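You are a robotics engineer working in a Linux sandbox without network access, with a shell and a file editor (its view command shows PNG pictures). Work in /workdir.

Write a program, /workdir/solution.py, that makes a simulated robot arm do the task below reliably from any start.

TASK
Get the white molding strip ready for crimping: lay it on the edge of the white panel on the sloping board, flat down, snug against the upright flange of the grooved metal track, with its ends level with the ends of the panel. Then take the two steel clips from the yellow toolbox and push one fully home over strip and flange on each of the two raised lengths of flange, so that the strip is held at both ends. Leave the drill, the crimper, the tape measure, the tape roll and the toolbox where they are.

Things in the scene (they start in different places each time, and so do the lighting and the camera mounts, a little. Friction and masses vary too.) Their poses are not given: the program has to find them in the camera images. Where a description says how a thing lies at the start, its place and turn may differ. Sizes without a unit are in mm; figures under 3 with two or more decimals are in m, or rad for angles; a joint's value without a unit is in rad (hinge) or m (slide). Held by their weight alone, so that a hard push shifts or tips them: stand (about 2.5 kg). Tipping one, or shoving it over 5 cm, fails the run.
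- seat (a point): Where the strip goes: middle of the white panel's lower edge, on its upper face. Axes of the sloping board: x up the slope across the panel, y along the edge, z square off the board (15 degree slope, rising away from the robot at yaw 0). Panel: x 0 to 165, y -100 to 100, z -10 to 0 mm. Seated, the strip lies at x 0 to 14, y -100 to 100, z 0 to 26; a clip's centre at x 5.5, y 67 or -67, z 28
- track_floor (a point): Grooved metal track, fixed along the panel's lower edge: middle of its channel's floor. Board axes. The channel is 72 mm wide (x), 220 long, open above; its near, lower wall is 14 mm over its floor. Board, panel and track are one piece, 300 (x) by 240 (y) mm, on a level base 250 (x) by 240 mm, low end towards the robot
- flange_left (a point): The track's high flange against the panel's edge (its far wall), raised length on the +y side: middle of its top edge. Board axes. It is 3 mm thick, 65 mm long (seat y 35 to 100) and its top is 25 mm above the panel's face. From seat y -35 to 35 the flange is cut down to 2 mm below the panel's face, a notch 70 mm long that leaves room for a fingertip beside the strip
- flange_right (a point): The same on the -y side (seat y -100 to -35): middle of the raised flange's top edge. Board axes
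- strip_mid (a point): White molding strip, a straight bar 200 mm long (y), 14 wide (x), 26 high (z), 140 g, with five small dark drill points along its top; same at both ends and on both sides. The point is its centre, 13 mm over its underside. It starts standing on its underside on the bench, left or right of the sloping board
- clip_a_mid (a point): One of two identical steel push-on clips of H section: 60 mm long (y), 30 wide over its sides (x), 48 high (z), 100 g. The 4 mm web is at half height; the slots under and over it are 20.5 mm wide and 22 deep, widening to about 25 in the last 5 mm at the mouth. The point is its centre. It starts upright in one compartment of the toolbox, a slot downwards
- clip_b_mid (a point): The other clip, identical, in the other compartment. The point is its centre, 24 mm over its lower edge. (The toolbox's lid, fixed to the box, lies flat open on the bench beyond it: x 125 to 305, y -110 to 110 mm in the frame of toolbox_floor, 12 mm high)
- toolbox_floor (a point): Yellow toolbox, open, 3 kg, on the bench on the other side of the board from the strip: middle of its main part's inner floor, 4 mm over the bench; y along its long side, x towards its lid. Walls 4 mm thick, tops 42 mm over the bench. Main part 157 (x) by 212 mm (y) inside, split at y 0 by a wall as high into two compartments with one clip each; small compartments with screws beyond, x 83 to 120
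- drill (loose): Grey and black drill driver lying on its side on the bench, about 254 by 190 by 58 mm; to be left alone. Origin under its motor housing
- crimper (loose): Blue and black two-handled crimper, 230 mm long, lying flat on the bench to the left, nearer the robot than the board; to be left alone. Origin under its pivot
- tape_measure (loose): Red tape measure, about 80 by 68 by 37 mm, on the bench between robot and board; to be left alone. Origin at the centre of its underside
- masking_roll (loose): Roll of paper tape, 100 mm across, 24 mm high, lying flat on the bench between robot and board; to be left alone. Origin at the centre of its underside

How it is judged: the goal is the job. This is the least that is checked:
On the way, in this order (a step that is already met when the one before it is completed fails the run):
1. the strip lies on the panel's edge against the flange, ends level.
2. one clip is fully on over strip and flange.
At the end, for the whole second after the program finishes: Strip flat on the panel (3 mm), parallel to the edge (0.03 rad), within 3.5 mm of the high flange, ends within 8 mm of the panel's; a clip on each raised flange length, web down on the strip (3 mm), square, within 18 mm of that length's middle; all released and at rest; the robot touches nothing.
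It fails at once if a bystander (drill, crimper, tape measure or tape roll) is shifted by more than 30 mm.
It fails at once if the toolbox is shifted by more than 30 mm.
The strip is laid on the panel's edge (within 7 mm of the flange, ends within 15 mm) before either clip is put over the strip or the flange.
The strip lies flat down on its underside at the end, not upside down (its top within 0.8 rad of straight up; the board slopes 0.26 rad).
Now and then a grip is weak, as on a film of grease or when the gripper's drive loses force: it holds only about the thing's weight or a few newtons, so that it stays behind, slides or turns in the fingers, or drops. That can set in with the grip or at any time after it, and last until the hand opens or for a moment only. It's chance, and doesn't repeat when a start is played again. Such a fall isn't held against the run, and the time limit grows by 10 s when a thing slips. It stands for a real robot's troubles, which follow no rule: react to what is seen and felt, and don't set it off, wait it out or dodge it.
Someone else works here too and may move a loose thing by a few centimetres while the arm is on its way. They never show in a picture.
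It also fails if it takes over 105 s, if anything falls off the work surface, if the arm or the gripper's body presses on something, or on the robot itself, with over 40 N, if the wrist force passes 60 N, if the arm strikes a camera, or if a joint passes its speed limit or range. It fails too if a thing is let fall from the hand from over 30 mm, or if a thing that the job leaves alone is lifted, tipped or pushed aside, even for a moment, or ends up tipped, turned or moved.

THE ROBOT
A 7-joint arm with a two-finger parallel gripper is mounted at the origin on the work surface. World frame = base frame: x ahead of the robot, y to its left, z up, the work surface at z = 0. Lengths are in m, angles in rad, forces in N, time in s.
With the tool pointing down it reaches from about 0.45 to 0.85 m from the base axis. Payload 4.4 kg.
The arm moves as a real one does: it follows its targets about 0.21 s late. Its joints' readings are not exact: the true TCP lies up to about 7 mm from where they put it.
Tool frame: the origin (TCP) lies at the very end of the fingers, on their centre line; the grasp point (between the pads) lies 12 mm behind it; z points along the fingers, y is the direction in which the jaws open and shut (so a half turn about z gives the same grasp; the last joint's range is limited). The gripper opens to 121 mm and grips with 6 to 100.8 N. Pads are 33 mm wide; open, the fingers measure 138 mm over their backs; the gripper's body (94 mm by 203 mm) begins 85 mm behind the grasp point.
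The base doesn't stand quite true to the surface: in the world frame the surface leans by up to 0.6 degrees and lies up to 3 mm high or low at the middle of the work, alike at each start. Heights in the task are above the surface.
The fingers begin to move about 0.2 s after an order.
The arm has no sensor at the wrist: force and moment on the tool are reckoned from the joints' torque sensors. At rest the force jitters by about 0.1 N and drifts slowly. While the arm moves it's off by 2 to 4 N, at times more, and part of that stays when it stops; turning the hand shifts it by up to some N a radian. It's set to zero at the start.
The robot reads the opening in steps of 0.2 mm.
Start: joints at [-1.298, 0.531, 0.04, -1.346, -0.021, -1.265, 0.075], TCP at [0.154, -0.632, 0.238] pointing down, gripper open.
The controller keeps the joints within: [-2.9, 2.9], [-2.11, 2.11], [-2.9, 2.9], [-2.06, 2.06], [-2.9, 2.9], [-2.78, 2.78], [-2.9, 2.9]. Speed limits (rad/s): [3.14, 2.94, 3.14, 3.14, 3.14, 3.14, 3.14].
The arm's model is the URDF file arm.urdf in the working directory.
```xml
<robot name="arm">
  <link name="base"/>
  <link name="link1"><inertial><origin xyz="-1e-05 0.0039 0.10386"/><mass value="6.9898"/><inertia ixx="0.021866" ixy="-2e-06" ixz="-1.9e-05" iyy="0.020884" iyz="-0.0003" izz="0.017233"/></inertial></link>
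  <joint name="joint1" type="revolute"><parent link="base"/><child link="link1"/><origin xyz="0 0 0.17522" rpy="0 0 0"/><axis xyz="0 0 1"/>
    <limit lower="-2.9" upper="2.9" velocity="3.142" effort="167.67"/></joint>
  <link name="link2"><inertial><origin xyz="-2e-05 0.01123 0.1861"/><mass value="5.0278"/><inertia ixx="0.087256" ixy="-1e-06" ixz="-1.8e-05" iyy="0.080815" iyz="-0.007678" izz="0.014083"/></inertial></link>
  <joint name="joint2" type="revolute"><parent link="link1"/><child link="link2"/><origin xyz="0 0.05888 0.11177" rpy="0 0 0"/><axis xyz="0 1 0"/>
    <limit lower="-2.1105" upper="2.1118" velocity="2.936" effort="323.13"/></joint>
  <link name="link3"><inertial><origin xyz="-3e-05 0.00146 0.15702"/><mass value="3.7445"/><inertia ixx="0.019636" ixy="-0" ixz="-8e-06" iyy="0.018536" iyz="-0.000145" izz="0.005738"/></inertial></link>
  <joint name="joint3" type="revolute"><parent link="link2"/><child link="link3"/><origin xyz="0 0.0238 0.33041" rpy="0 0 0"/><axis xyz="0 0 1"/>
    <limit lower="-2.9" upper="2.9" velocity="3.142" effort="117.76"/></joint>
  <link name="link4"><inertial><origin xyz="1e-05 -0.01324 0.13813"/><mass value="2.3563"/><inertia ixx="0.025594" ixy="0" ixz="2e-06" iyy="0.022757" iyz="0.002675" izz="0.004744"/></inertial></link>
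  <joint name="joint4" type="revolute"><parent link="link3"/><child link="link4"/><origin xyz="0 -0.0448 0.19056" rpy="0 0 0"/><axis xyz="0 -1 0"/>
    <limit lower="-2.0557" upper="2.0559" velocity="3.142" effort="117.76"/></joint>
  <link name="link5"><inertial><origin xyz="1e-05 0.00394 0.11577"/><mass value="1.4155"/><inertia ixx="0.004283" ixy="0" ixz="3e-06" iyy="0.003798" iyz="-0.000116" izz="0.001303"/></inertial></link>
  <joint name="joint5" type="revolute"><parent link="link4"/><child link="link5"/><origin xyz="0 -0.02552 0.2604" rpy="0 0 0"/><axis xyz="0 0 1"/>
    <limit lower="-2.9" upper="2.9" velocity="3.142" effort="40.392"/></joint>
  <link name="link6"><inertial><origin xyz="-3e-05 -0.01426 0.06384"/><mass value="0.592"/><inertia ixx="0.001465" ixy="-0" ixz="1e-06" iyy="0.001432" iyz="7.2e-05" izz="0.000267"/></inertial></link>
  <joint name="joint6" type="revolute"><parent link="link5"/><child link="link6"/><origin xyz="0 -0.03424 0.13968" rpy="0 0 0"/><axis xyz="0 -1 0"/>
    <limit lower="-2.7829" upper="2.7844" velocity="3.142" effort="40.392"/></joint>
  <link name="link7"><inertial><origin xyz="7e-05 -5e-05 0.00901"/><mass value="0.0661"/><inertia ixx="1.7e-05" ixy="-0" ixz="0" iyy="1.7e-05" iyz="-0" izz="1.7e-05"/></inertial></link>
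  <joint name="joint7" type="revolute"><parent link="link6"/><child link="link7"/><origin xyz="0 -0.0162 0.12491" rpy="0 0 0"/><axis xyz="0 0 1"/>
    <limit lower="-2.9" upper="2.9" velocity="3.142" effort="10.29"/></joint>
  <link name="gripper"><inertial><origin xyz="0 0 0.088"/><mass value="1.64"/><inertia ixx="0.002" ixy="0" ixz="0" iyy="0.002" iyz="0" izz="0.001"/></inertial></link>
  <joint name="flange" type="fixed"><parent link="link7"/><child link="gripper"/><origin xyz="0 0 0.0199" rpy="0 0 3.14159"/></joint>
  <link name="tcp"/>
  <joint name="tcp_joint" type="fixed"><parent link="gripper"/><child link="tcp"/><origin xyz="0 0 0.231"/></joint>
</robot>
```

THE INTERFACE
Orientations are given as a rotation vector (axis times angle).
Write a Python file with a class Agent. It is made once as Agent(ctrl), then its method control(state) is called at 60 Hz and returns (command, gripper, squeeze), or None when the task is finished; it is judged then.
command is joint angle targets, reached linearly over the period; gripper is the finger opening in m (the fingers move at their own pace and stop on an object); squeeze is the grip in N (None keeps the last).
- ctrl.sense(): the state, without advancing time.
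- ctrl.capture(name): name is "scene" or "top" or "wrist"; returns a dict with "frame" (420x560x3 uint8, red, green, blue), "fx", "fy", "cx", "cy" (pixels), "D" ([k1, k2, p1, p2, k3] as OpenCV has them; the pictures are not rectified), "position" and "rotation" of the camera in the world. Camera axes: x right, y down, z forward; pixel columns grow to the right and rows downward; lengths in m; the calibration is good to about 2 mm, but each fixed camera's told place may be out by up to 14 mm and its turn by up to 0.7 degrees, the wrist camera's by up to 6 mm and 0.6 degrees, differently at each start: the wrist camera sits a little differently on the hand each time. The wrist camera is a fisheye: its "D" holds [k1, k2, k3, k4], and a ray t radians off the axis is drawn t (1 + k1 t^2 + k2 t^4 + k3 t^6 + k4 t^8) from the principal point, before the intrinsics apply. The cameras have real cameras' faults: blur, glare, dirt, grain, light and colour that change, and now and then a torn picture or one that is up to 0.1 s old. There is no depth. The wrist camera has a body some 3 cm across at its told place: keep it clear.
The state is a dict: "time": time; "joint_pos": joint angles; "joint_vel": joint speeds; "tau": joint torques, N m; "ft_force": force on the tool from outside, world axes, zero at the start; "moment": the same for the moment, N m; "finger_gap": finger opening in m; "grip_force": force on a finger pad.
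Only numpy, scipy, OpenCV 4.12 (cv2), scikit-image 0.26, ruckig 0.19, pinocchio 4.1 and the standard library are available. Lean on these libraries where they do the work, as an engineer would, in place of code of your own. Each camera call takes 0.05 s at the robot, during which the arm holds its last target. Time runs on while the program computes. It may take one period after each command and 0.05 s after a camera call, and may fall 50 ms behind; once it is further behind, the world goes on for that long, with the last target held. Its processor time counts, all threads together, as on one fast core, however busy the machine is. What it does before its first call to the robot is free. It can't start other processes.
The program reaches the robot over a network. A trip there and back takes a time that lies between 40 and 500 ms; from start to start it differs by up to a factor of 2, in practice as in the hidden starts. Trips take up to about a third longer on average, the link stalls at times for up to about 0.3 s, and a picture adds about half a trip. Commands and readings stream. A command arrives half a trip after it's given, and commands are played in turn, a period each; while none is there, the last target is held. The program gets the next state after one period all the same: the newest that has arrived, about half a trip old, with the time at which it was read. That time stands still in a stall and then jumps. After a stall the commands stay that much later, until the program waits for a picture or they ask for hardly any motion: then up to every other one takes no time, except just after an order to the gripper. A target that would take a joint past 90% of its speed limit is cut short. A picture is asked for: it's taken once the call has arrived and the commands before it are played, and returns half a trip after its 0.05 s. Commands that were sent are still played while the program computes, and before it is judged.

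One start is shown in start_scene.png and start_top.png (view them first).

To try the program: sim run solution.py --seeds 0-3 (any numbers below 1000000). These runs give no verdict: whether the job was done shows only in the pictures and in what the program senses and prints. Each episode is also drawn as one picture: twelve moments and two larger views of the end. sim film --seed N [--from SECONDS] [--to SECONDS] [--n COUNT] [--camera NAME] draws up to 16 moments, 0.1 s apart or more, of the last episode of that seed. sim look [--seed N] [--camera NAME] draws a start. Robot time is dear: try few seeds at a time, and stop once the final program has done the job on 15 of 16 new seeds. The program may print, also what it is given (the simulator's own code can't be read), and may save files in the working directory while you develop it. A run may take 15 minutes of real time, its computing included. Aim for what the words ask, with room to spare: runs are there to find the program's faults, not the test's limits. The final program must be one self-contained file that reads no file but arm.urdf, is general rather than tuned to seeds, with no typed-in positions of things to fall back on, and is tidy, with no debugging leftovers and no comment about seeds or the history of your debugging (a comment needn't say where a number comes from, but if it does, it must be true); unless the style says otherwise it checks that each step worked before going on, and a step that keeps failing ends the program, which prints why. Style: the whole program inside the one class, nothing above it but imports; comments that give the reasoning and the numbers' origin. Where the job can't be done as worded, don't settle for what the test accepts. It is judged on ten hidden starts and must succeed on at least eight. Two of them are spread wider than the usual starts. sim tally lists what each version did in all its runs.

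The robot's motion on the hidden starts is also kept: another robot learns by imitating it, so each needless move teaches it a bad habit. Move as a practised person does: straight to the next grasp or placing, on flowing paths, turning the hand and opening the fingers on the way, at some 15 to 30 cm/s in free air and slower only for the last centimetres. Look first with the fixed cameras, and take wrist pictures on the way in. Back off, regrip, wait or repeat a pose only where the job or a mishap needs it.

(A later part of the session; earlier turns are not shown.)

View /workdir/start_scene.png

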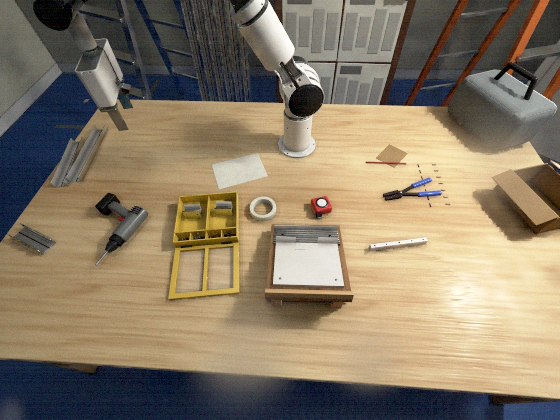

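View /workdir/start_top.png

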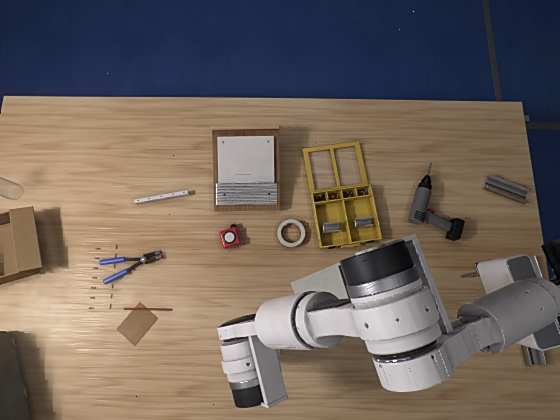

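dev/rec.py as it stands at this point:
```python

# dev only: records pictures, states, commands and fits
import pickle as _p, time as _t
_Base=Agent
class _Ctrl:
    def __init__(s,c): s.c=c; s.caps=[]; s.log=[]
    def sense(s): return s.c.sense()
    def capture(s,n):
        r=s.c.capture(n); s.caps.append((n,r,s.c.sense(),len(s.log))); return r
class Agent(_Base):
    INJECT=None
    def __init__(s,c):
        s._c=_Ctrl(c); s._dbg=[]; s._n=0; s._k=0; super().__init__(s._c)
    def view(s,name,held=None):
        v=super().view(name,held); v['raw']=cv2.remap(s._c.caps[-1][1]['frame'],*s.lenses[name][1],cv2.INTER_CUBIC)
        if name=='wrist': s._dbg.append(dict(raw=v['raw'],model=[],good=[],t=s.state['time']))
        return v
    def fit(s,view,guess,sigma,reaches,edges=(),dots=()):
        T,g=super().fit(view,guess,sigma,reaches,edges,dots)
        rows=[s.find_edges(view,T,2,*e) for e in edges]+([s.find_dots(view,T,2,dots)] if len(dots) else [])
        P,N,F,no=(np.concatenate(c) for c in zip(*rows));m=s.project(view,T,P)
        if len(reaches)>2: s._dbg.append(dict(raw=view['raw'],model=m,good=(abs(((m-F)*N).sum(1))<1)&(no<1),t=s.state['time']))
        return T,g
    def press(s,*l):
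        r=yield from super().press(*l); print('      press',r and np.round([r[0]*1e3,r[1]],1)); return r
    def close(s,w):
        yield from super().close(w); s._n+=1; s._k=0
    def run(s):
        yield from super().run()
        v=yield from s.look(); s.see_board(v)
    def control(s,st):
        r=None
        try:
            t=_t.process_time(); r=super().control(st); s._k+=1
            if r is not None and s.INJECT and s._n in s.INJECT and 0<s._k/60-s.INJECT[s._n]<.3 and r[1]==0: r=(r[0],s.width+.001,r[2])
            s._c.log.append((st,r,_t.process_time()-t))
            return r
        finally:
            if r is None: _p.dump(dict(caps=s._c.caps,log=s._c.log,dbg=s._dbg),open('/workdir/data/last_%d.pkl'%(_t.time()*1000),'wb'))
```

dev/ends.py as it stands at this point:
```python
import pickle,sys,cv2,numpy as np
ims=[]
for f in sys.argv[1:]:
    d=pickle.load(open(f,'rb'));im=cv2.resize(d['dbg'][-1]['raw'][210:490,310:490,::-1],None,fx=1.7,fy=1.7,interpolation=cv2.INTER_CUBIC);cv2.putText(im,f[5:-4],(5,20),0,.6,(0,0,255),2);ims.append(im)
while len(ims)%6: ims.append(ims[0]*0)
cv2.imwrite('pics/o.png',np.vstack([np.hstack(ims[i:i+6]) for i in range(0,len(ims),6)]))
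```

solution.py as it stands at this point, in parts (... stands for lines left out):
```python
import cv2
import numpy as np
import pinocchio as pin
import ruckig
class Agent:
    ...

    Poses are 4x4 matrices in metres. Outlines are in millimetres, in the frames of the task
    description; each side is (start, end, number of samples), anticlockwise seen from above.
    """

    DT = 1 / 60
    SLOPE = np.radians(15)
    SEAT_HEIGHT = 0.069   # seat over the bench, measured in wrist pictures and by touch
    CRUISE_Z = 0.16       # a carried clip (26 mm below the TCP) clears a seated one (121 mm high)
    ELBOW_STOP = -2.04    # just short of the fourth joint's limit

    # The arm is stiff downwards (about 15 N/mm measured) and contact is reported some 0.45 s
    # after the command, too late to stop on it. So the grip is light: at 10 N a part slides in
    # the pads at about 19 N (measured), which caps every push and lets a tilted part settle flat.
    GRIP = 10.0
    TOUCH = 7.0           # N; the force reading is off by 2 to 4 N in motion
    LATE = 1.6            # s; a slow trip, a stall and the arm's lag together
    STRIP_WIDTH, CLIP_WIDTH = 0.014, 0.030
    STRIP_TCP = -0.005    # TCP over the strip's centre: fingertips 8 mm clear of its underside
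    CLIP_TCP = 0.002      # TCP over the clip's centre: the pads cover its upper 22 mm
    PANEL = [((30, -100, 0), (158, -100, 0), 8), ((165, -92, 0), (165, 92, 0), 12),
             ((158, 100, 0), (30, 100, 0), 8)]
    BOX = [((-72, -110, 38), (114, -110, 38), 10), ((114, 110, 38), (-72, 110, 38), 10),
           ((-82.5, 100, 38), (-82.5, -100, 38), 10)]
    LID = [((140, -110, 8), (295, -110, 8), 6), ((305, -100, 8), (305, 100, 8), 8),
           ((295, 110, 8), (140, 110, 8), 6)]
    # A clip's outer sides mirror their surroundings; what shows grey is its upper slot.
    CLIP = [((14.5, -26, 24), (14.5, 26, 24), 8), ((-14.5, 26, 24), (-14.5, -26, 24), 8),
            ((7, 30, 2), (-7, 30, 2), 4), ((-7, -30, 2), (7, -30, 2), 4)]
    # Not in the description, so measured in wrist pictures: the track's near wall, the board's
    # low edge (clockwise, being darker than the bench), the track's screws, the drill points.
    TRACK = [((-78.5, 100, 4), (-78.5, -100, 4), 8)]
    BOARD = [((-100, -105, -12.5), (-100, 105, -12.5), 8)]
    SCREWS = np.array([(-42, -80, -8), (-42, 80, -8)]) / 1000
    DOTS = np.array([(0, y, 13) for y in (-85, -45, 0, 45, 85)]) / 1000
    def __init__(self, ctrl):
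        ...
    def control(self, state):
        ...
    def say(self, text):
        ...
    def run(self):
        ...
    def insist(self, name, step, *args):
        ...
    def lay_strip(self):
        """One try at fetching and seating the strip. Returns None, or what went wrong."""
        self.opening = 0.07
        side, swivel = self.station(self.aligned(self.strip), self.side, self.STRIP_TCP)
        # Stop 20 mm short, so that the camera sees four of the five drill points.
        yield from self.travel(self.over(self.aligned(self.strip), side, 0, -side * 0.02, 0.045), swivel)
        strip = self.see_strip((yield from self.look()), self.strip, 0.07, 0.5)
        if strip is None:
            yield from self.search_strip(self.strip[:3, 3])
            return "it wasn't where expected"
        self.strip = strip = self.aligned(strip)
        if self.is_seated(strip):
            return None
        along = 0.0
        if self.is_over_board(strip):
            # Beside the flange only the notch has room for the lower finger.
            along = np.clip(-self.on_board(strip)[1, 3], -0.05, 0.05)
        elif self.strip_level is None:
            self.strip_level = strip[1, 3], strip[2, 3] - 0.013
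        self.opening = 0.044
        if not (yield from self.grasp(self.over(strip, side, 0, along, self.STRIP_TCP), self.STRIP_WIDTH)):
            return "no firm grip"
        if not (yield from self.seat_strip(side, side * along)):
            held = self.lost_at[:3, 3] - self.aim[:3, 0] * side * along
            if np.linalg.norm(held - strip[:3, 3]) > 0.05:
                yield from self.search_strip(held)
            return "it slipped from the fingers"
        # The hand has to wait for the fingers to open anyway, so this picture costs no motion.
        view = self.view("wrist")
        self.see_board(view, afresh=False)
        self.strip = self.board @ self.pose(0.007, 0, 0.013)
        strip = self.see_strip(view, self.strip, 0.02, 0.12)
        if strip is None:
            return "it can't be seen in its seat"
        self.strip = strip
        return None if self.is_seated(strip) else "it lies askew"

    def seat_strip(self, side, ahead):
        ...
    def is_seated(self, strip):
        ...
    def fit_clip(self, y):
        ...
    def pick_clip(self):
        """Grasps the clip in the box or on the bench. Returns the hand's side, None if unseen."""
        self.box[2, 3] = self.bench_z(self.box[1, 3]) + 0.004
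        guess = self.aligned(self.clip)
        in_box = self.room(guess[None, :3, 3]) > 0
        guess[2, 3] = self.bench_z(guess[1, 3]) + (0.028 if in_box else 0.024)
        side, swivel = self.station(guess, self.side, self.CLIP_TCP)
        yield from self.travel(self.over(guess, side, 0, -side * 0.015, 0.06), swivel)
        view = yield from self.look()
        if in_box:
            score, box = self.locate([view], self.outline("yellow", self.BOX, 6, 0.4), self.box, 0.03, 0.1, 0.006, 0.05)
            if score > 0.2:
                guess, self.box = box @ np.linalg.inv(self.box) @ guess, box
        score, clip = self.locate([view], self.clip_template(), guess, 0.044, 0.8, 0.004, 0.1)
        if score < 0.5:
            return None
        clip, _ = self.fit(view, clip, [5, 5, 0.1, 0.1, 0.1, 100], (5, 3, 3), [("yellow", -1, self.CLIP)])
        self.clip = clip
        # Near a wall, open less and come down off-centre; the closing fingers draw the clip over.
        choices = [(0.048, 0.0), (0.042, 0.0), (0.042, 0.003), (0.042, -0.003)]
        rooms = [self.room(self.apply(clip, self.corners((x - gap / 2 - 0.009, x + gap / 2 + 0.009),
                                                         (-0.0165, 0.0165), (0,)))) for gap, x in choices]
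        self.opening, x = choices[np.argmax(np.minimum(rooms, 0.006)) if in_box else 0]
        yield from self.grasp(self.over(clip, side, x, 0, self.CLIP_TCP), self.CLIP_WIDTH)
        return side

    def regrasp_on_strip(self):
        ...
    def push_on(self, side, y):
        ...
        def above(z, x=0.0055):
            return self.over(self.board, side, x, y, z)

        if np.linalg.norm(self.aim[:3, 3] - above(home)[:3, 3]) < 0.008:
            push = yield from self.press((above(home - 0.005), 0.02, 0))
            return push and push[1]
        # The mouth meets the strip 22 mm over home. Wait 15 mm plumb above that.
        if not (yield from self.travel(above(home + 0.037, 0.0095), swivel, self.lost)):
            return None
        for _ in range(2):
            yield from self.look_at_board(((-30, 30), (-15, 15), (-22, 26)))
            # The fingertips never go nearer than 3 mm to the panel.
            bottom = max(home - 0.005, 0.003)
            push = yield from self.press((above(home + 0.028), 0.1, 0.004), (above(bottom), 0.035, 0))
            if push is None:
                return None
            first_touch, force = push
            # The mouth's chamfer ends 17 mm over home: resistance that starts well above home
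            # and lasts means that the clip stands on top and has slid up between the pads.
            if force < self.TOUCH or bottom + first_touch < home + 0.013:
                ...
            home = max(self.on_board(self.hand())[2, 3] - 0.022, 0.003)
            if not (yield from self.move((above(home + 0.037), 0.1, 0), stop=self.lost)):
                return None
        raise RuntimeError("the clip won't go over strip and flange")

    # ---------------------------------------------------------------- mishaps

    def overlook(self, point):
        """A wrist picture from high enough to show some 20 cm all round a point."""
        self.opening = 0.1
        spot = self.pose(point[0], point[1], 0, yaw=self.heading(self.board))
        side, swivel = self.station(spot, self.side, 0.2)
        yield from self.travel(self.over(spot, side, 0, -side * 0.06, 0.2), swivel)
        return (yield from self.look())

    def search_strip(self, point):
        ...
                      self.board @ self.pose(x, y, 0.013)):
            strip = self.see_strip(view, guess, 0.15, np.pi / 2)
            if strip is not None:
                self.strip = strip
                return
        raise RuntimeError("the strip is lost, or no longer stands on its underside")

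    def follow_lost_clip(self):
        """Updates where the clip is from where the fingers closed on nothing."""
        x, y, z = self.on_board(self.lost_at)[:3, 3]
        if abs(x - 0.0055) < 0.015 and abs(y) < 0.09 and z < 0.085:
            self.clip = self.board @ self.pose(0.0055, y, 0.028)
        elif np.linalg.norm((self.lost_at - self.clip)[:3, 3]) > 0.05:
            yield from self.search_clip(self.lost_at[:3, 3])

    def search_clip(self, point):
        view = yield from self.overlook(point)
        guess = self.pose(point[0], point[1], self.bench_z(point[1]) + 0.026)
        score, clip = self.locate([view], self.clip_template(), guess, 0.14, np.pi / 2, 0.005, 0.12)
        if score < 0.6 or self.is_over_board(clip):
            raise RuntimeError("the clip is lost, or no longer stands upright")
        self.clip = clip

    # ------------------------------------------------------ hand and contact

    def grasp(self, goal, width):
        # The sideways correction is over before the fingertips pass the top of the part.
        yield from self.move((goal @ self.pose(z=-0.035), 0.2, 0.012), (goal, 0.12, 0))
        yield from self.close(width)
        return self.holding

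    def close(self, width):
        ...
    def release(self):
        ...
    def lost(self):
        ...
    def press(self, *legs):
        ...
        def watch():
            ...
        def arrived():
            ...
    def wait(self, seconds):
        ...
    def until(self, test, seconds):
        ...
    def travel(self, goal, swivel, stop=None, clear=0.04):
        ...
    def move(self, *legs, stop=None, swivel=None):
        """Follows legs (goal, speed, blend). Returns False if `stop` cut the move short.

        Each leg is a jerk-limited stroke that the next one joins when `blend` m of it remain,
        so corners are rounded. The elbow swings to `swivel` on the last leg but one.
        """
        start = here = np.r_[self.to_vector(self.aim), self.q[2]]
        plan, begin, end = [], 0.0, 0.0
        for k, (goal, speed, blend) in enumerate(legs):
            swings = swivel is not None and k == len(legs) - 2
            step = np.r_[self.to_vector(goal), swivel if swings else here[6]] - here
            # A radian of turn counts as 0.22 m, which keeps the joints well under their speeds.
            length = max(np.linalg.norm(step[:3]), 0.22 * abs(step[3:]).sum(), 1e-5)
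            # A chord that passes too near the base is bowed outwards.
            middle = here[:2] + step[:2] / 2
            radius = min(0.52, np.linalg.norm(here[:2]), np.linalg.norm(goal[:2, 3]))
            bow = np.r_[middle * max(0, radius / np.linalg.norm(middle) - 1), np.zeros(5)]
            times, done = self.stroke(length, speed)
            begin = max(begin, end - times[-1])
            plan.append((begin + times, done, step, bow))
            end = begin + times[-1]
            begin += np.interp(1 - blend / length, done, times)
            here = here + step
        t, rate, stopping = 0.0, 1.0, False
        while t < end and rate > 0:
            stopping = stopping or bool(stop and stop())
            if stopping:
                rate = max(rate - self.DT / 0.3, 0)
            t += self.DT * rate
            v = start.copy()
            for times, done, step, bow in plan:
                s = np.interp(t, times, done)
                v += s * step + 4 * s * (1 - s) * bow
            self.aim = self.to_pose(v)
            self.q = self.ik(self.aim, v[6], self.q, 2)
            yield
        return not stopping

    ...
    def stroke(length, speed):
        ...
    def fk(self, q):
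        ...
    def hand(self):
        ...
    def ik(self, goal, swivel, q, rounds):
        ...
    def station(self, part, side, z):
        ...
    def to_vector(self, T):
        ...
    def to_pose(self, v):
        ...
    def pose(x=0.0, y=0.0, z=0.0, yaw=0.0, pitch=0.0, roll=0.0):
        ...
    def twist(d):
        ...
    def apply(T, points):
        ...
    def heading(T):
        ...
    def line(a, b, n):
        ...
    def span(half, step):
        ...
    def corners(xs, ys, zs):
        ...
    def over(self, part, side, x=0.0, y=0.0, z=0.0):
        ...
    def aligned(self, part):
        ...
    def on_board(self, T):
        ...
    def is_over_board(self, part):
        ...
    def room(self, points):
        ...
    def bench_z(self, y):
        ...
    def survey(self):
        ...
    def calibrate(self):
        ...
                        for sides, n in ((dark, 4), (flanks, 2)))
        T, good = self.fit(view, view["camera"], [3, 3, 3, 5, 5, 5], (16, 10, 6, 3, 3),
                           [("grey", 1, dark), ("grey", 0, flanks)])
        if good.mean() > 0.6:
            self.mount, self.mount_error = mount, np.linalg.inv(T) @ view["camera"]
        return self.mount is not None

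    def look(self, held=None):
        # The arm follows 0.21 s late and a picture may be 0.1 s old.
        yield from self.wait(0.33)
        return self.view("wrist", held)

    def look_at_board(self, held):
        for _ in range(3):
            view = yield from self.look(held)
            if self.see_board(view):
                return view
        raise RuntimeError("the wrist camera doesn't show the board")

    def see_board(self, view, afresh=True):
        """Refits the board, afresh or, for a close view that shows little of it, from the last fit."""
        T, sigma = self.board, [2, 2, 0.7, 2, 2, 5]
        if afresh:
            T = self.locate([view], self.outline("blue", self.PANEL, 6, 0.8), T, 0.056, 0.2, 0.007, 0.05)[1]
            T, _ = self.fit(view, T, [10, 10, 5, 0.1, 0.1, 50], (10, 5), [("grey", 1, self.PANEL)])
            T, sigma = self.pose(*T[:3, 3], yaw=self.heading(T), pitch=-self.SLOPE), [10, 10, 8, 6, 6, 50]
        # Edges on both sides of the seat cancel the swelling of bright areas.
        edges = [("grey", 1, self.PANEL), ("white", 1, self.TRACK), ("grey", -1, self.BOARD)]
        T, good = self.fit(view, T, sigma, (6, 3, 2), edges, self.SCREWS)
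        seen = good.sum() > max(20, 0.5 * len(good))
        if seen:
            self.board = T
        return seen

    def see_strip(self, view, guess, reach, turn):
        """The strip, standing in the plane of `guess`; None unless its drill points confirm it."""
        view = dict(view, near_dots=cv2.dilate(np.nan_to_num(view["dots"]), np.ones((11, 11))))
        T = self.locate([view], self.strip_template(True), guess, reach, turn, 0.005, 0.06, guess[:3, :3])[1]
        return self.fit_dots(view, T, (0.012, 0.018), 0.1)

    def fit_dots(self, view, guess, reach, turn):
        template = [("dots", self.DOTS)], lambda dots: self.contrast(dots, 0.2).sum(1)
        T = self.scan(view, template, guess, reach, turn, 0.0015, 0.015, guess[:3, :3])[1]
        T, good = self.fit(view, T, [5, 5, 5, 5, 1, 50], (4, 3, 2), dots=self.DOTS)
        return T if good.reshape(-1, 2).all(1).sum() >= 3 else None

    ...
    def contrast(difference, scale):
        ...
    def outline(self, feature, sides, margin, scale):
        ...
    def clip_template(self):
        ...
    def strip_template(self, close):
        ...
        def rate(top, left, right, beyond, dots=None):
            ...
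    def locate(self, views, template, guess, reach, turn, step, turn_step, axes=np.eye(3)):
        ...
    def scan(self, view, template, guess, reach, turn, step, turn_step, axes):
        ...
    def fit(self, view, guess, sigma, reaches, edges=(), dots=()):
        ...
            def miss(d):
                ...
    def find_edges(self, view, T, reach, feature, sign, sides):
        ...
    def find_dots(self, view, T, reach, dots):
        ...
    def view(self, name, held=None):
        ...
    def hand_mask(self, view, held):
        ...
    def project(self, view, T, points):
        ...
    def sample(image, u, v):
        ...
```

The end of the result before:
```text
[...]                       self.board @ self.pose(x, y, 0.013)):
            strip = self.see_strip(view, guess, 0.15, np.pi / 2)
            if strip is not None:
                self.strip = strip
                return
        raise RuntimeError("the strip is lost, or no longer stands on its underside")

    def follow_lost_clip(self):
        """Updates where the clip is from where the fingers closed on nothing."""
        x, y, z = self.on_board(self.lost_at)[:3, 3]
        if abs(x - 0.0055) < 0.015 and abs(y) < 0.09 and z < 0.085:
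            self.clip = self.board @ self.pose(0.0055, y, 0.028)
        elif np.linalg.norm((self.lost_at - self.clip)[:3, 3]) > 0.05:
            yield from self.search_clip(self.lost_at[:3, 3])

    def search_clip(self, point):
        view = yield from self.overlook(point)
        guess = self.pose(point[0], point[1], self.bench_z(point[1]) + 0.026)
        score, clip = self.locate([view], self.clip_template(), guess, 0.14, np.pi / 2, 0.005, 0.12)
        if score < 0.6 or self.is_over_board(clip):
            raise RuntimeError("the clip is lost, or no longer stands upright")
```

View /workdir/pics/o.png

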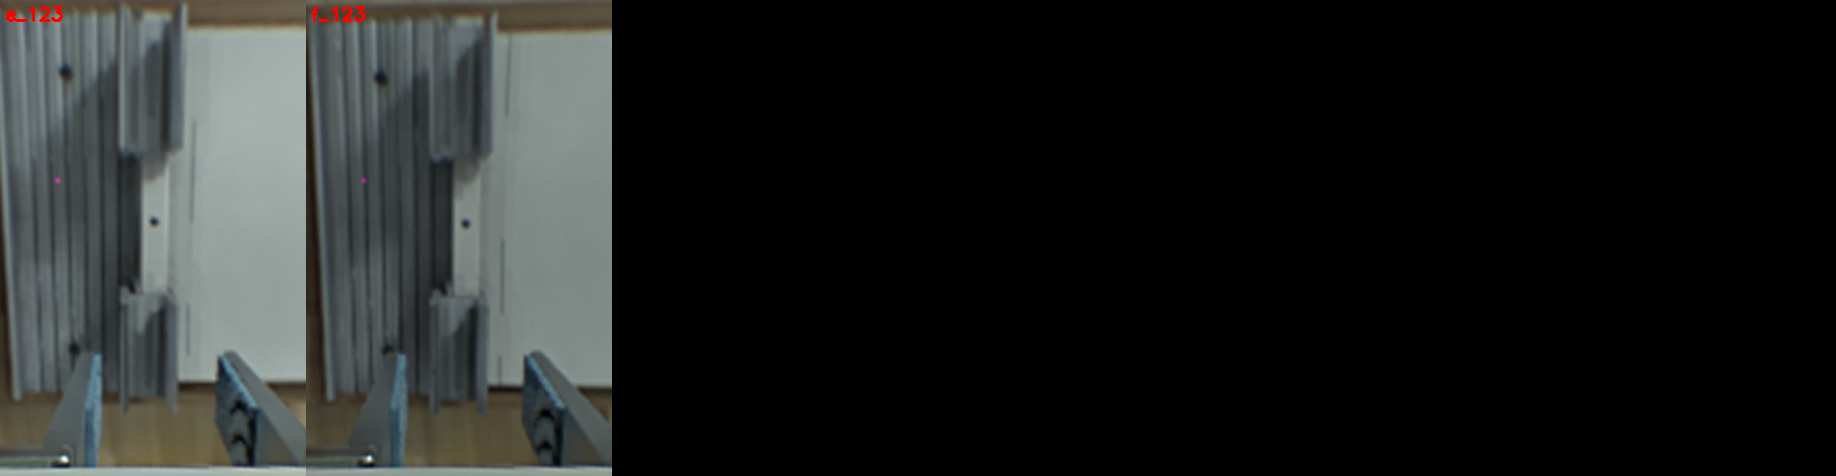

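```bash
cd /workdir; python - <<'E'
s=open('solution.py').read()
def rep(a,b):
    global s
    assert s.count(a)==1,a
    s=s.replace(a,b)
rep("strip = self.see_strip((yield from self.look()), self.strip, 0.07, 0.5)","strip = yield from self.look(lambda view: self.see_strip(view, self.strip, 0.07, 0.5))")
a=s.index("        view = yield from self.look()\n        if in_box:");b=s.index("        # Near a wall")
s=s[:a]+'''        clip = yield from self.look(lambda view: self.see_clip(view, guess, in_box))
        if clip is None:
            return None
        self.clip = clip
'''+s[b:]
a=s.index("    def overlook(");b=s.index("    def follow_lost_clip(")
s=s[:a]+'''    def overlook(self, point, find):
        """Looks from high enough to see some 20 cm all round a point."""
        self.opening = 0.1
        spot = self.pose(point[0], point[1], 0, yaw=self.heading(self.board))
        side, swivel = self.station(spot, self.side, 0.2)
        yield from self.travel(self.over(spot, side, 0, -side * 0.06, 0.2), swivel)
        return (yield from self.look(find))

    def search_strip(self, point):
        x, y, _ = self.apply(np.linalg.inv(self.board), point)
        on_bench = self.pose(point[0], point[1], self.bench_z(point[1]) + 0.013)
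        on_panel = self.board @ self.pose(x, y, 0.013)

        def find(view):
            strip = self.see_strip(view, on_bench, 0.15, np.pi / 2)
            return self.see_strip(view, on_panel, 0.15, np.pi / 2) if strip is None else strip

        self.strip = yield from self.overlook(point, find)
        if self.strip is None:
            raise RuntimeError("the strip is lost, or no longer stands on its underside")

'''+s[b:]
a=s.index("    def search_clip(");b=s.index("    # ------------------------------------------------------ hand and contact")
s=s[:a]+'''    def search_clip(self, point):
        guess = self.pose(point[0], point[1], self.bench_z(point[1]) + 0.026)

        def find(view):
            score, clip = self.locate([view], self.clip_template(), guess, 0.14, np.pi / 2, 0.005, 0.12)
            return clip if score > 0.6 and not self.is_over_board(clip) else None

        self.clip = yield from self.overlook(point, find)
        if self.clip is None:
            raise RuntimeError("the clip is lost, or no longer stands upright")

'''+s[b:]
a=s.index("    def look(self");b=s.index("    def see_board(")
s=s[:a]+'''    def look(self, find, held=None):
        """What `find` makes of a wrist picture. A failure gets one retake, as pictures can tear."""
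        # The arm follows 0.21 s late and a picture may be 0.1 s old.
        yield from self.wait(0.33)
        found = find(self.view("wrist", held))
        return find(self.view("wrist", held)) if found is None else found

    def look_at_board(self, held):
        view = yield from self.look(lambda view: view if self.see_board(view) else None, held)
        if view is None:
            raise RuntimeError("the wrist camera doesn't show the board")
        return view

'''+s[b:]
rep('''    def fit_dots(self''','''    def see_clip(self, view, guess, in_box):
        """The upright clip near `guess`, or None. Also refits the box, whose walls are close by."""
        if in_box:
            walls = self.outline("yellow", self.BOX, 6, 0.4)
            score, box = self.locate([view], walls, self.box, 0.03, 0.1, 0.006, 0.05)
            if score > 0.2:
                guess, self.box = box @ np.linalg.inv(self.box) @ guess, box
        score, clip = self.locate([view], self.clip_template(), guess, 0.044, 0.8, 0.004, 0.1)
        if score < 0.5:
            return None
        return self.fit(view, clip, [5, 5, 0.1, 0.1, 0.1, 100], (5, 3, 3), [("yellow", -1, self.CLIP)])[0]

    def fit_dots(self''')
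rep("home + 0.013:","home + 0.016:")
rep("resistance that starts well above home\n            # and lasts means","resistance that starts that high and\n            # lasts means")
rep("measured in wrist pictures and by touch","measured in wrist pictures")
rep("keeps the joints well under their speeds","keeps the joints under their speed limits")
open('solution.py','w').write(s)
r=open('dev/rec.py').read().replace("v=yield from s.look(); s.see_board(v)","yield from s.look(s.see_board)");open('dev/rec.py','w').write(r)
E
awk 'length>120' solution.py; wc -l solution.py
cat > dev/t13.py <<'E'
exec(open('dev/t8.py').read().split("for f in")[0])
for f in sorted(glob.glob('data/[cd]_*.pkl')):
  if f.endswith('d_10.pkl') or f.endswith('c_9.pkl'): continue
  caps=pickle.load(open(f,'rb'))['caps'];o=[]
  for gain,noise in((1,0),(1.8,0),(.5,6)):
    c=C();c.gain=1;c.noise=0;a=Agent(c);c.cur={n:r for n,r,*_ in caps[:3]};a.state=c.st=caps[0][2];a.survey(),a.calibrate();c.gain=gain;c.noise=noise
    i=9 if '/c_' in f else 8;c.cur={'wrist':caps[i][1]};c.st=caps[i][2];v=a.view('wrist')
    o.append([round(a.locate([v],a.clip_template(),a.box@k,.044,.8,.004,.1)[0].item(),2) for k in a.clips])
  print(f,'[empty, clip]',o)
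E
python dev/t13.py
```

```text
            found = [self.locate([view], self.clip_template(), T @ self.pose(0, y, 0.024), (0.04, 0.02), 0.6, 0.005, 0.15)
854 solution.py
data/c_3.pkl [empty, clip] [[0.14, 0.91], [0.19, 0.94], [0.35, 0.81]]
data/c_5.pkl [empty, clip] [[0.18, 0.93], [0.22, 0.95], [0.37, 0.86]]
data/c_6.pkl [empty, clip] [[0.14, 0.78], [0.36, 0.76], [0.25, 0.75]]
data/c_7.pkl [empty, clip] [[0.12, 0.91], [0.12, 0.93], [0.28, 0.89]]
data/c_8.pkl [empty, clip] [[0.19, 0.9], [0.29, 0.9], [0.26, 0.85]]
data/d_11.pkl [empty, clip] [[0.17, 0.84], [0.41, 0.85], [0.35, 0.79]]
data/d_12.pkl [empty, clip] [[0.3, 0.95], [0.32, 0.97], [0.39, 0.87]]
data/d_13.pkl [empty, clip] [[0.3, 0.93], [0.34, 0.95], [0.34, 0.9]]
data/d_14.pkl [empty, clip] [[0.24, 0.92], [0.38, 0.9], [0.31, 0.88]]
data/d_9.pkl [empty, clip] [[0.34, 0.66], [0.33, 0.66], [0.38, 0.64]]
```

```bash
cd /workdir; python - <<'E'
s=open('solution.py').read()
a='''            found = [self.locate([view], self.clip_template(), T @ self.pose(0, y, 0.024), (0.04, 0.02), 0.6, 0.005, 0.15)
'''
assert a in s
s=s.replace(a,'''            middle = self.pose(0, y, 0.024)
            found = [self.locate([view], self.clip_template(), T @ middle, (0.04, 0.02), 0.6, 0.005, 0.15)
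''').replace("score > 0.6 and not","score > 0.55 and not").replace('''        if score < 0.5:
            return None
        return self.fit''','''        if score < 0.5:  # in wrist pictures clips scored over 0.6, empty compartments up to 0.4
            return None
        return self.fit''')
open('solution.py','w').write(s)
E
time sim run solution.py --seeds 2000-2007 | sed 's/(forces smoothed.*limit)//' | tee data/final1.txt
```

```text
seed 2000: ran (40.07 s, 0.38 s of it while the program computed)
  peaks : {'wrist_N': 22.38, 'joint_speed': 0.24}; upsets: ['strip was moved 18 mm at 3.0 s']
  printed:
     12.0 s  strip seated: -0.6 mm off the flange, ends -0.3 mm out, skew -0.001
     22.5 s  clip home at y = -67 mm, pushed with 21 N
     34.4 s  fitting a clip: the push met no resistance
     37.5 s  clip home at y = 67 mm, pushed with 25 N
     38.5 s  done
seed 2001: ran (43.02 s, 0.2 s of it while the program computed)
  peaks : {'wrist_N': 20.66, 'joint_speed': 0.17}
  printed:
     14.0 s  strip seated: -0.9 mm off the flange, ends -0.2 mm out, skew 0.003
     25.0 s  clip home at y = 67 mm, pushed with 23 N
     31.8 s  fitting a clip: it slipped from the fingers
     40.5 s  clip home at y = -67 mm, pushed with 10 N
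     41.5 s  done
seed 2002: ran (40.52 s, 0.18 s of it while the program computed)
  peaks : {'wrist_N': 20.69, 'joint_speed': 0.3}
  printed:
     14.3 s  strip seated: -0.8 mm off the flange, ends 0.5 mm out, skew 0.001
     26.0 s  clip home at y = 67 mm, pushed with 22 N
     37.9 s  clip home at y = -67 mm, pushed with 21 N
     39.0 s  done
seed 2003: ran (32.84 s, 0.23 s of it while the program computed)
  peaks : {'wrist_N': 18.06, 'joint_speed': 0.39}
  printed:
     11.4 s  strip seated: -0.5 mm off the flange, ends -0.2 mm out, skew -0.001
     20.7 s  clip home at y = -67 mm, pushed with 19 N
     30.4 s  clip home at y = 67 mm, pushed with 17 N
     31.3 s  done
seed 2004: ran (34.42 s, 0.28 s of it while the program computed)
  peaks : {'wrist_N': 20.69, 'joint_speed': 0.48}; upsets: ['strip was moved 35 mm at 4.9 s']
  printed:
     13.4 s  strip seated: 0.2 mm off the flange, ends -0.5 mm out, skew -0.001
     22.5 s  clip home at y = 67 mm, pushed with 23 N
     31.9 s  clip home at y = -67 mm, pushed with 19 N
     32.9 s  done
seed 2005: ran (33.87 s, 0.3 s of it while the program computed)
  peaks : {'wrist_N': 20.84, 'joint_speed': 0.32}; upsets: ['strip was moved 27 mm at 3.2 s']
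  printed:
     12.0 s  strip seated: 0.0 mm off the flange, ends -0.2 mm out, skew 0.002
     21.7 s  clip home at y = -67 mm, pushed with 21 N
     31.4 s  clip home at y = 67 mm, pushed with 19 N
     32.4 s  done
seed 2006: ran (36.38 s, 0.4 s of it while the program computed)
  peaks : {'wrist_N': 23.23, 'joint_speed': 0.22}; upsets: ['strip was moved 24 mm at 3.3 s']
  printed:
      7.2 s  laying the strip: it slipped from the fingers
     15.3 s  strip seated: 0.3 mm off the flange, ends -0.3 mm out, skew 0.006
     24.6 s  clip home at y = -67 mm, pushed with 22 N
     33.9 s  clip home at y = 67 mm, pushed with 21 N
     34.9 s  done
seed 2007: ran (33.19 s, 0.28 s of it while the program computed)
  peaks : {'wrist_N': 21.11, 'joint_speed': 0.59}; upsets: ['strip was moved 34 mm at 2.5 s']
  printed:
     11.2 s  strip seated: -0.1 mm off the flange, ends -0.1 mm out, skew -0.001
     20.8 s  clip home at y = -67 mm, pushed with 22 N
     30.8 s  clip home at y = 67 mm, pushed with 21 N
     31.7 s  done
seed 2000 drawn, picture: /workdir/pics/film_79_2000.png
seed 2001 drawn, picture: /workdir/pics/film_79_2001.png
seed 2002 drawn, picture: /workdir/pics/film_79_2002.png
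seed 2003 drawn, picture: /workdir/pics/film_79_2003.png
seed 2004 drawn, picture: /workdir/pics/film_79_2004.png
seed 2005 drawn, picture: /workdir/pics/film_79_2005.png
seed 2006 drawn, picture: /workdir/pics/film_79_2006.png
seed 2007 drawn, picture: /workdir/pics/film_79_2007.png
8 run

real	1m37.536s
user	0m0.035s
sys	0m0.014s
```

```bash
cd /workdir; sim run solution.py --seeds 2008-2015 | sed 's/(forces smoothed.*limit)//' | grep -v -e drawn -e printed | tee data/final2.txt; python - <<'E'
import cv2,glob,numpy as np
ims=[]
for s in range(2000,2016):
    im=cv2.imread(glob.glob(f'pics/film_*_{s}.png')[0])[820:940,250:390];im=cv2.resize(im,None,fx=3.2,fy=3.2,interpolation=cv2.INTER_CUBIC);cv2.putText(im,str(s),(5,25),0,.8,(0,0,255),2);ims.append(im)
cv2.imwrite('pics/o.png',np.vstack([np.hstack(ims[i:i+4]) for i in range(0,16,4)]))
E
```

View /workdir/pics/o.png

```text
seed 2008: ran (37.65 s, 0.25 s of it while the program computed)
  peaks : {'wrist_N': 21.91, 'joint_speed': 0.23}
     14.9 s  strip seated: -0.0 mm off the flange, ends -0.3 mm out, skew 0.002
     25.1 s  clip home at y = 67 mm, pushed with 25 N
     35.1 s  clip home at y = -67 mm, pushed with 21 N
     36.1 s  done
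seed 2009: ran (38.11 s, 0.26 s of it while the program computed)
  peaks : {'wrist_N': 19.85, 'joint_speed': 0.58}; upsets: ['strip was moved 31 mm at 4.6 s']
      8.5 s  laying the strip: it slipped from the fingers
     16.9 s  strip seated: -0.2 mm off the flange, ends -0.2 mm out, skew 0.002
     26.2 s  clip home at y = 67 mm, pushed with 20 N
     35.6 s  clip home at y = -67 mm, pushed with 18 N
     36.6 s  done
seed 2010: ran (38.06 s, 0.2 s of it while the program computed)
  peaks : {'wrist_N': 18.51, 'joint_speed': 0.44}
      7.2 s  laying the strip: it slipped from the fingers
     15.8 s  strip seated: -1.1 mm off the flange, ends -0.4 mm out, skew -0.003
     25.7 s  clip home at y = -67 mm, pushed with 20 N
     35.5 s  clip home at y = 67 mm, pushed with 20 N
     36.5 s  done
seed 2011: ran (36.07 s, 0.18 s of it while the program computed)
  peaks : {'wrist_N': 20.39, 'joint_speed': 0.37}; upsets: ['strip was moved 30 mm at 2.9 s']
     11.2 s  strip seated: -0.6 mm off the flange, ends 0.1 mm out, skew 0.002
     21.8 s  fitting a clip: the push met no resistance
     24.3 s  clip home at y = -67 mm, pushed with 20 N
     33.6 s  clip home at y = 67 mm, pushed with 23 N
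     34.6 s  done
seed 2012: ran (34.49 s, 0.16 s of it while the program computed)
  peaks : {'wrist_N': 19.06, 'joint_speed': 0.29}
     13.1 s  strip seated: -0.9 mm off the flange, ends -0.1 mm out, skew 0.002
     22.4 s  clip home at y = 67 mm, pushed with 22 N
     32.0 s  clip home at y = -67 mm, pushed with 13 N
     33.0 s  done
seed 2013: ran (34.62 s, 0.3 s of it while the program computed)
  peaks : {'wrist_N': 20.81, 'joint_speed': 0.38}; upsets: ['strip was moved 24 mm at 4.8 s']
     13.2 s  strip seated: 0.2 mm off the flange, ends -0.6 mm out, skew -0.002
     22.9 s  clip home at y = 67 mm, pushed with 21 N
     32.1 s  clip home at y = -67 mm, pushed with 22 N
     33.1 s  done
seed 2014: ran (32.33 s, 0.16 s of it while the program computed)
  peaks : {'wrist_N': 20.77, 'joint_speed': 0.3}; upsets: ['strip was moved 28 mm at 3.1 s']
     11.5 s  strip seated: 0.0 mm off the flange, ends -0.1 mm out, skew 0.001
     20.6 s  clip home at y = -67 mm, pushed with 21 N
     29.8 s  clip home at y = 67 mm, pushed with 23 N
     30.8 s  done
seed 2015: ran (33.74 s, 0.25 s of it while the program computed)
  peaks : {'wrist_N': 20.17, 'joint_speed': 0.41}; upsets: ['strip was moved 31 mm at 3.1 s']
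     11.6 s  strip seated: 0.1 mm off the flange, ends -0.2 mm out, skew 0.008
     21.4 s  clip home at y = -67 mm, pushed with 19 N
     31.2 s  clip home at y = 67 mm, pushed with 19 N
     32.2 s  done
8 run
```

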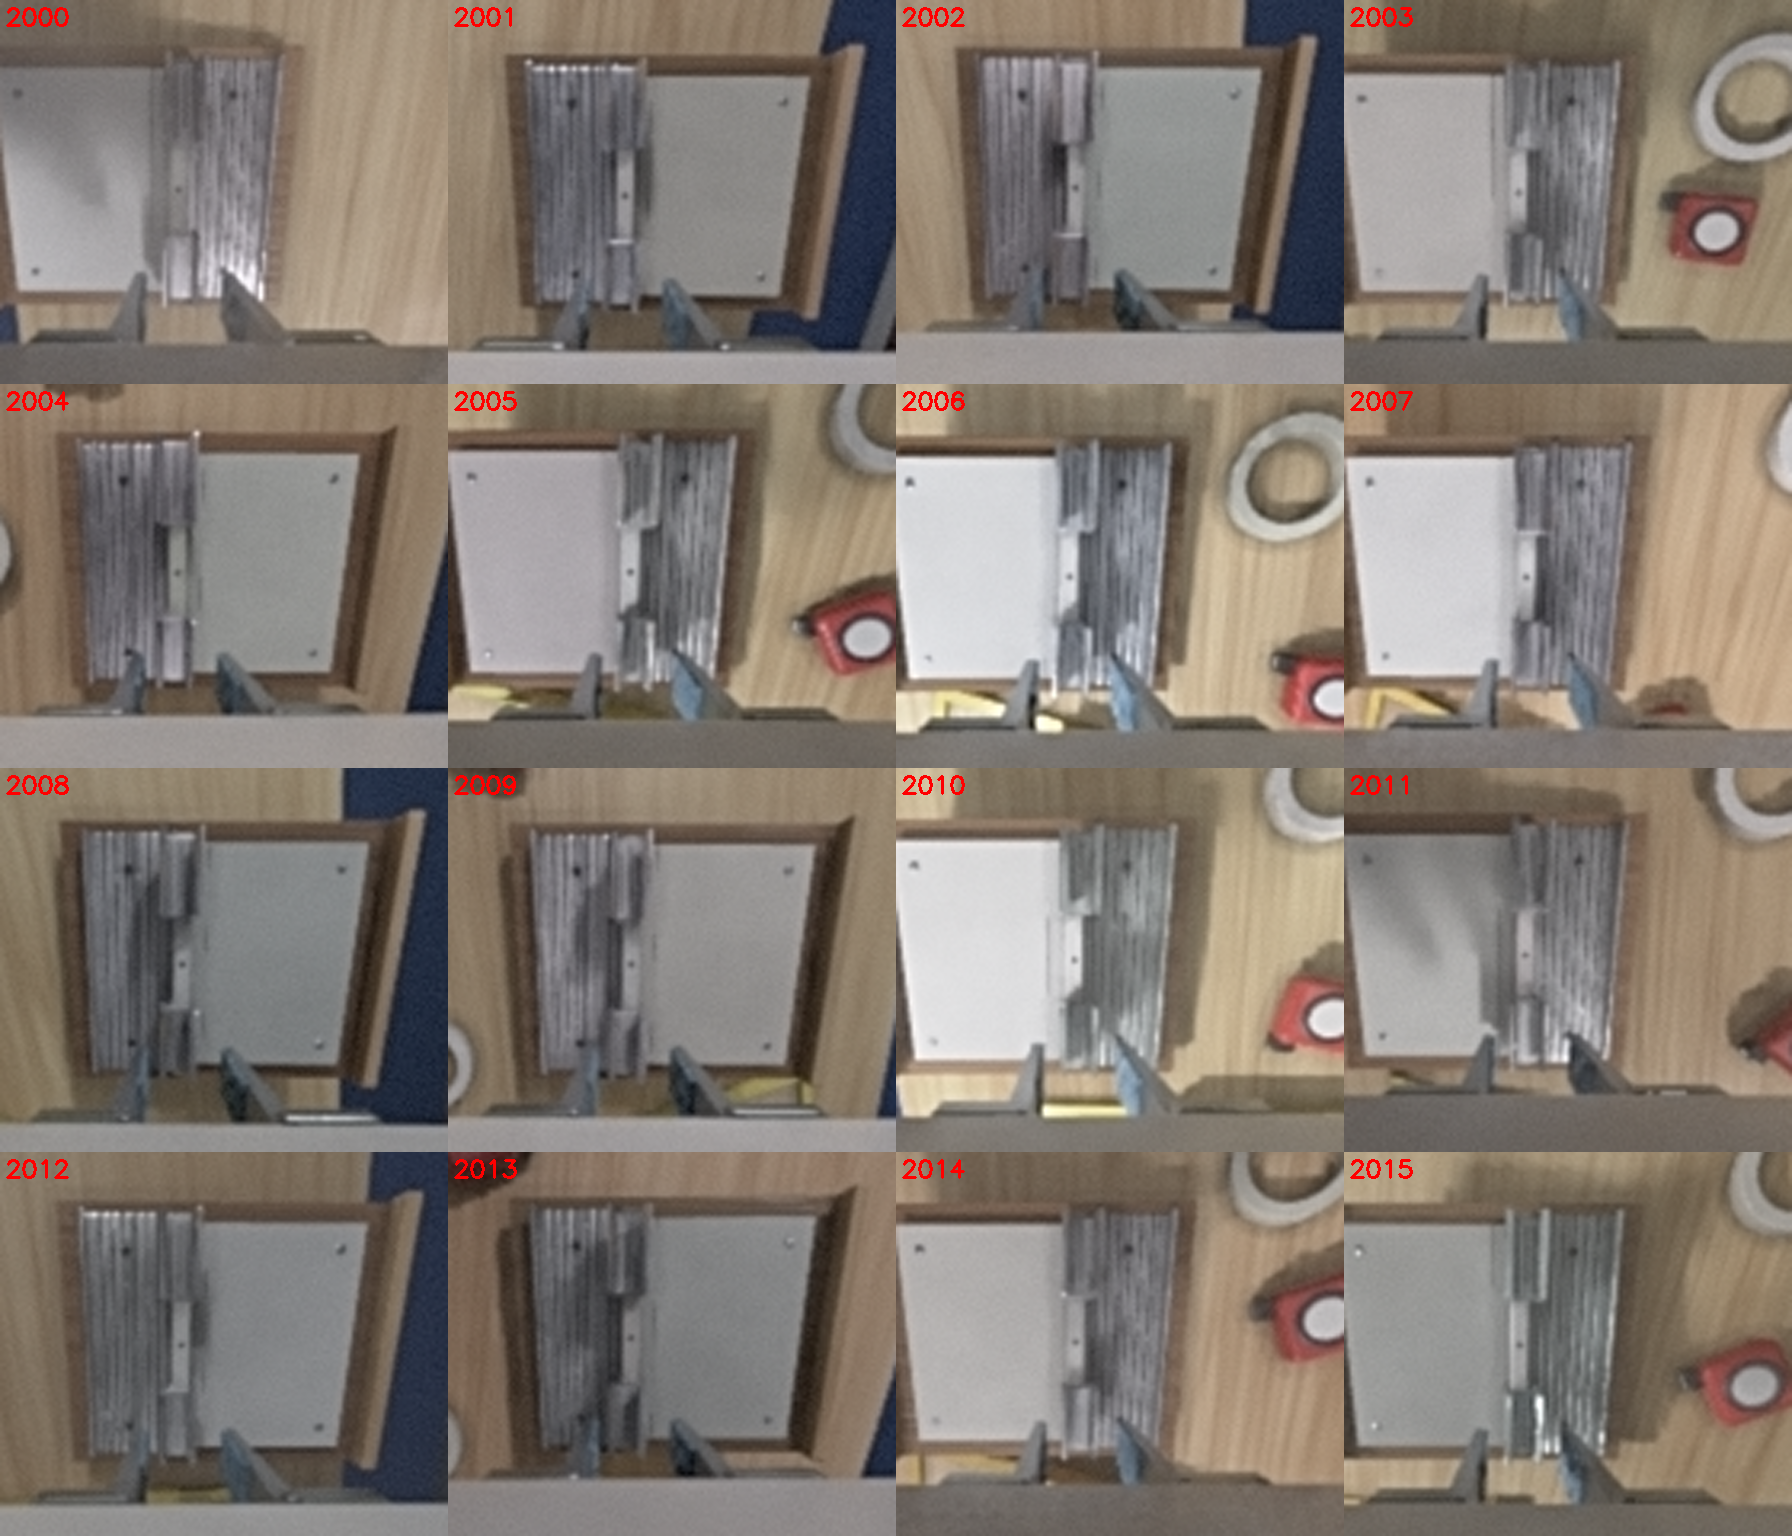

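```bash
cd /workdir; sim tally | tail -32 | cut -c1-210; grep -n -i -E "seed|debug|_dbg" solution.py; cp pics/film_79_2001.png pics/last.png
```

View /workdir/pics/last.png

```text
versions 1-16: 60 runs
version 17, dev/_run10.py: 1 runs, on seeds 10; peak wrist force 21 N, highest fall 0 mm, largest shift of a thing to be left alone 0 mm
version 18, dev/_run11.py: 1 runs, on seeds 11; peak wrist force 19 N, highest fall 0 mm, largest shift of a thing to be left alone 0 mm
version 19, dev/_run12.py: 1 runs, on seeds 12; peak wrist force 20 N, highest fall 0 mm, largest shift of a thing to be left alone 0 mm
version 20, dev/_run13.py: 1 runs, on seeds 13; peak wrist force 23 N, highest fall 0 mm, largest shift of a thing to be left alone 0 mm
version 21, dev/_run14.py: 1 runs, on seeds 14; peak wrist force 22 N, highest fall 0 mm, largest shift of a thing to be left alone 0 mm
version 22, dev/_run15.py: 1 runs, on seeds 15; peak wrist force 8 N, highest fall 119 mm, largest shift of a thing to be left alone 3 mm
version 23, dev/_run16.py: 1 runs, on seeds 16; peak wrist force 21 N, highest fall 42 mm, largest shift of a thing to be left alone 0 mm
version 24, dev/_run17.py: 1 runs, on seeds 17; peak wrist force 14 N, highest fall 93 mm, largest shift of a thing to be left alone 0 mm
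version 25, dev/_run123.py: 1 runs, on seeds 123; peak wrist force 21 N, highest fall 18 mm, largest shift of a thing to be left alone 0 mm
version 26, dev/_run123.py: 1 runs, on seeds 123; peak wrist force 6 N, highest fall 0 mm, largest shift of a thing to be left alone 0 mm
version 27, dev/_run123.py: 1 runs, on seeds 123; peak wrist force 22 N, highest fall 0 mm, largest shift of a thing to be left alone 0 mm
version 28, solution.py as it stands: 16 runs, on seeds 2000-2015; peak wrist force 23 N, highest fall 0 mm, largest shift of a thing to be left alone 0 mm
478:            seed = np.array([bearing, 0.6, 0, -1.6, 0, -0.9, bearing - self.to_vector(goal)[5]])
479:            straight = self.ik(goal, 0.0, seed, 8)
```

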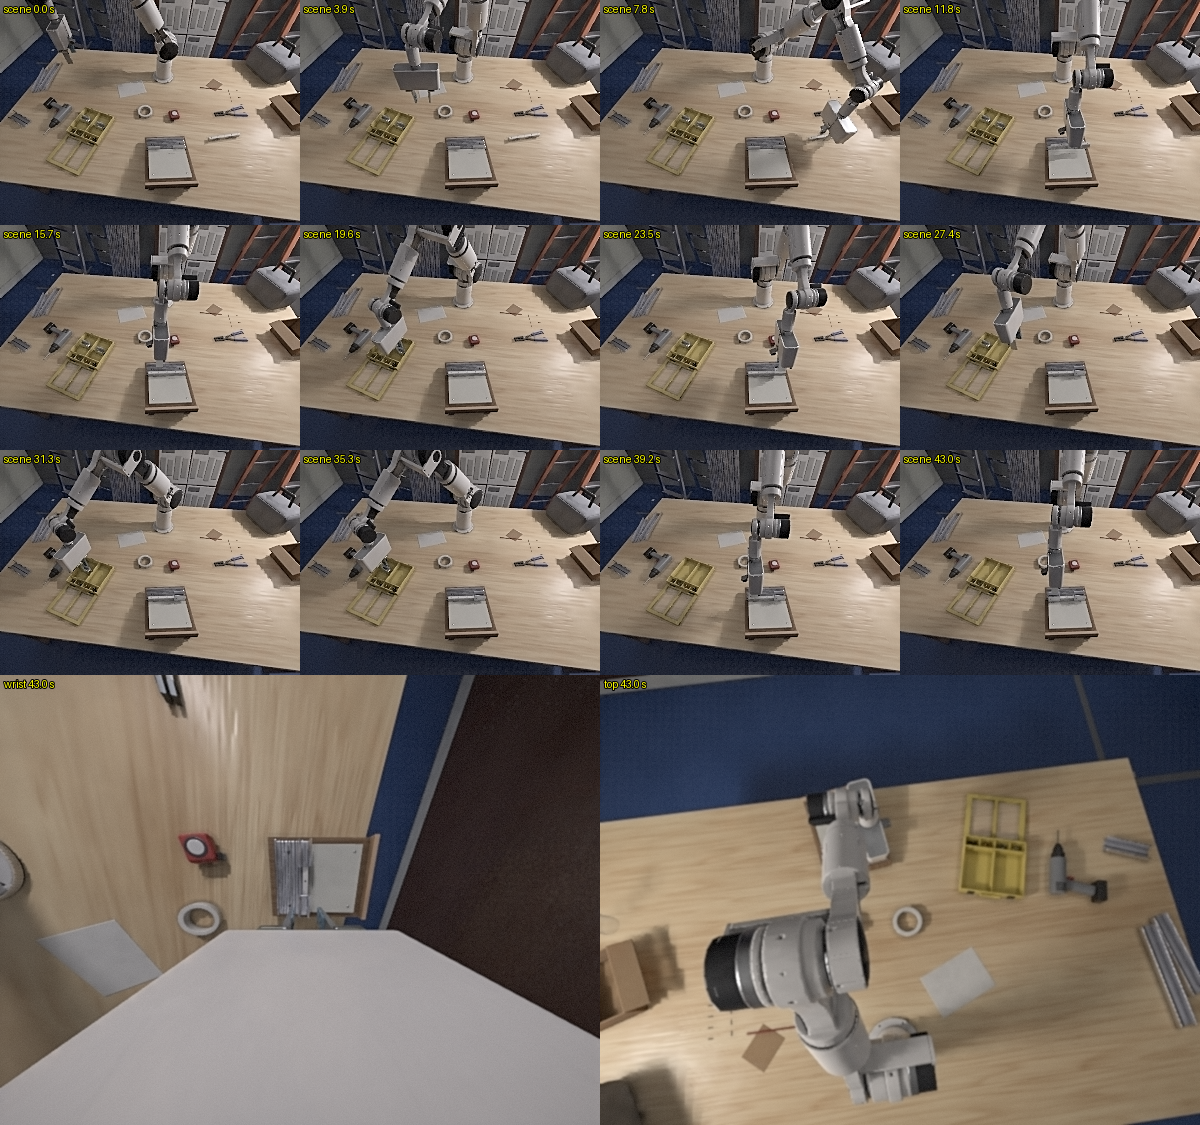

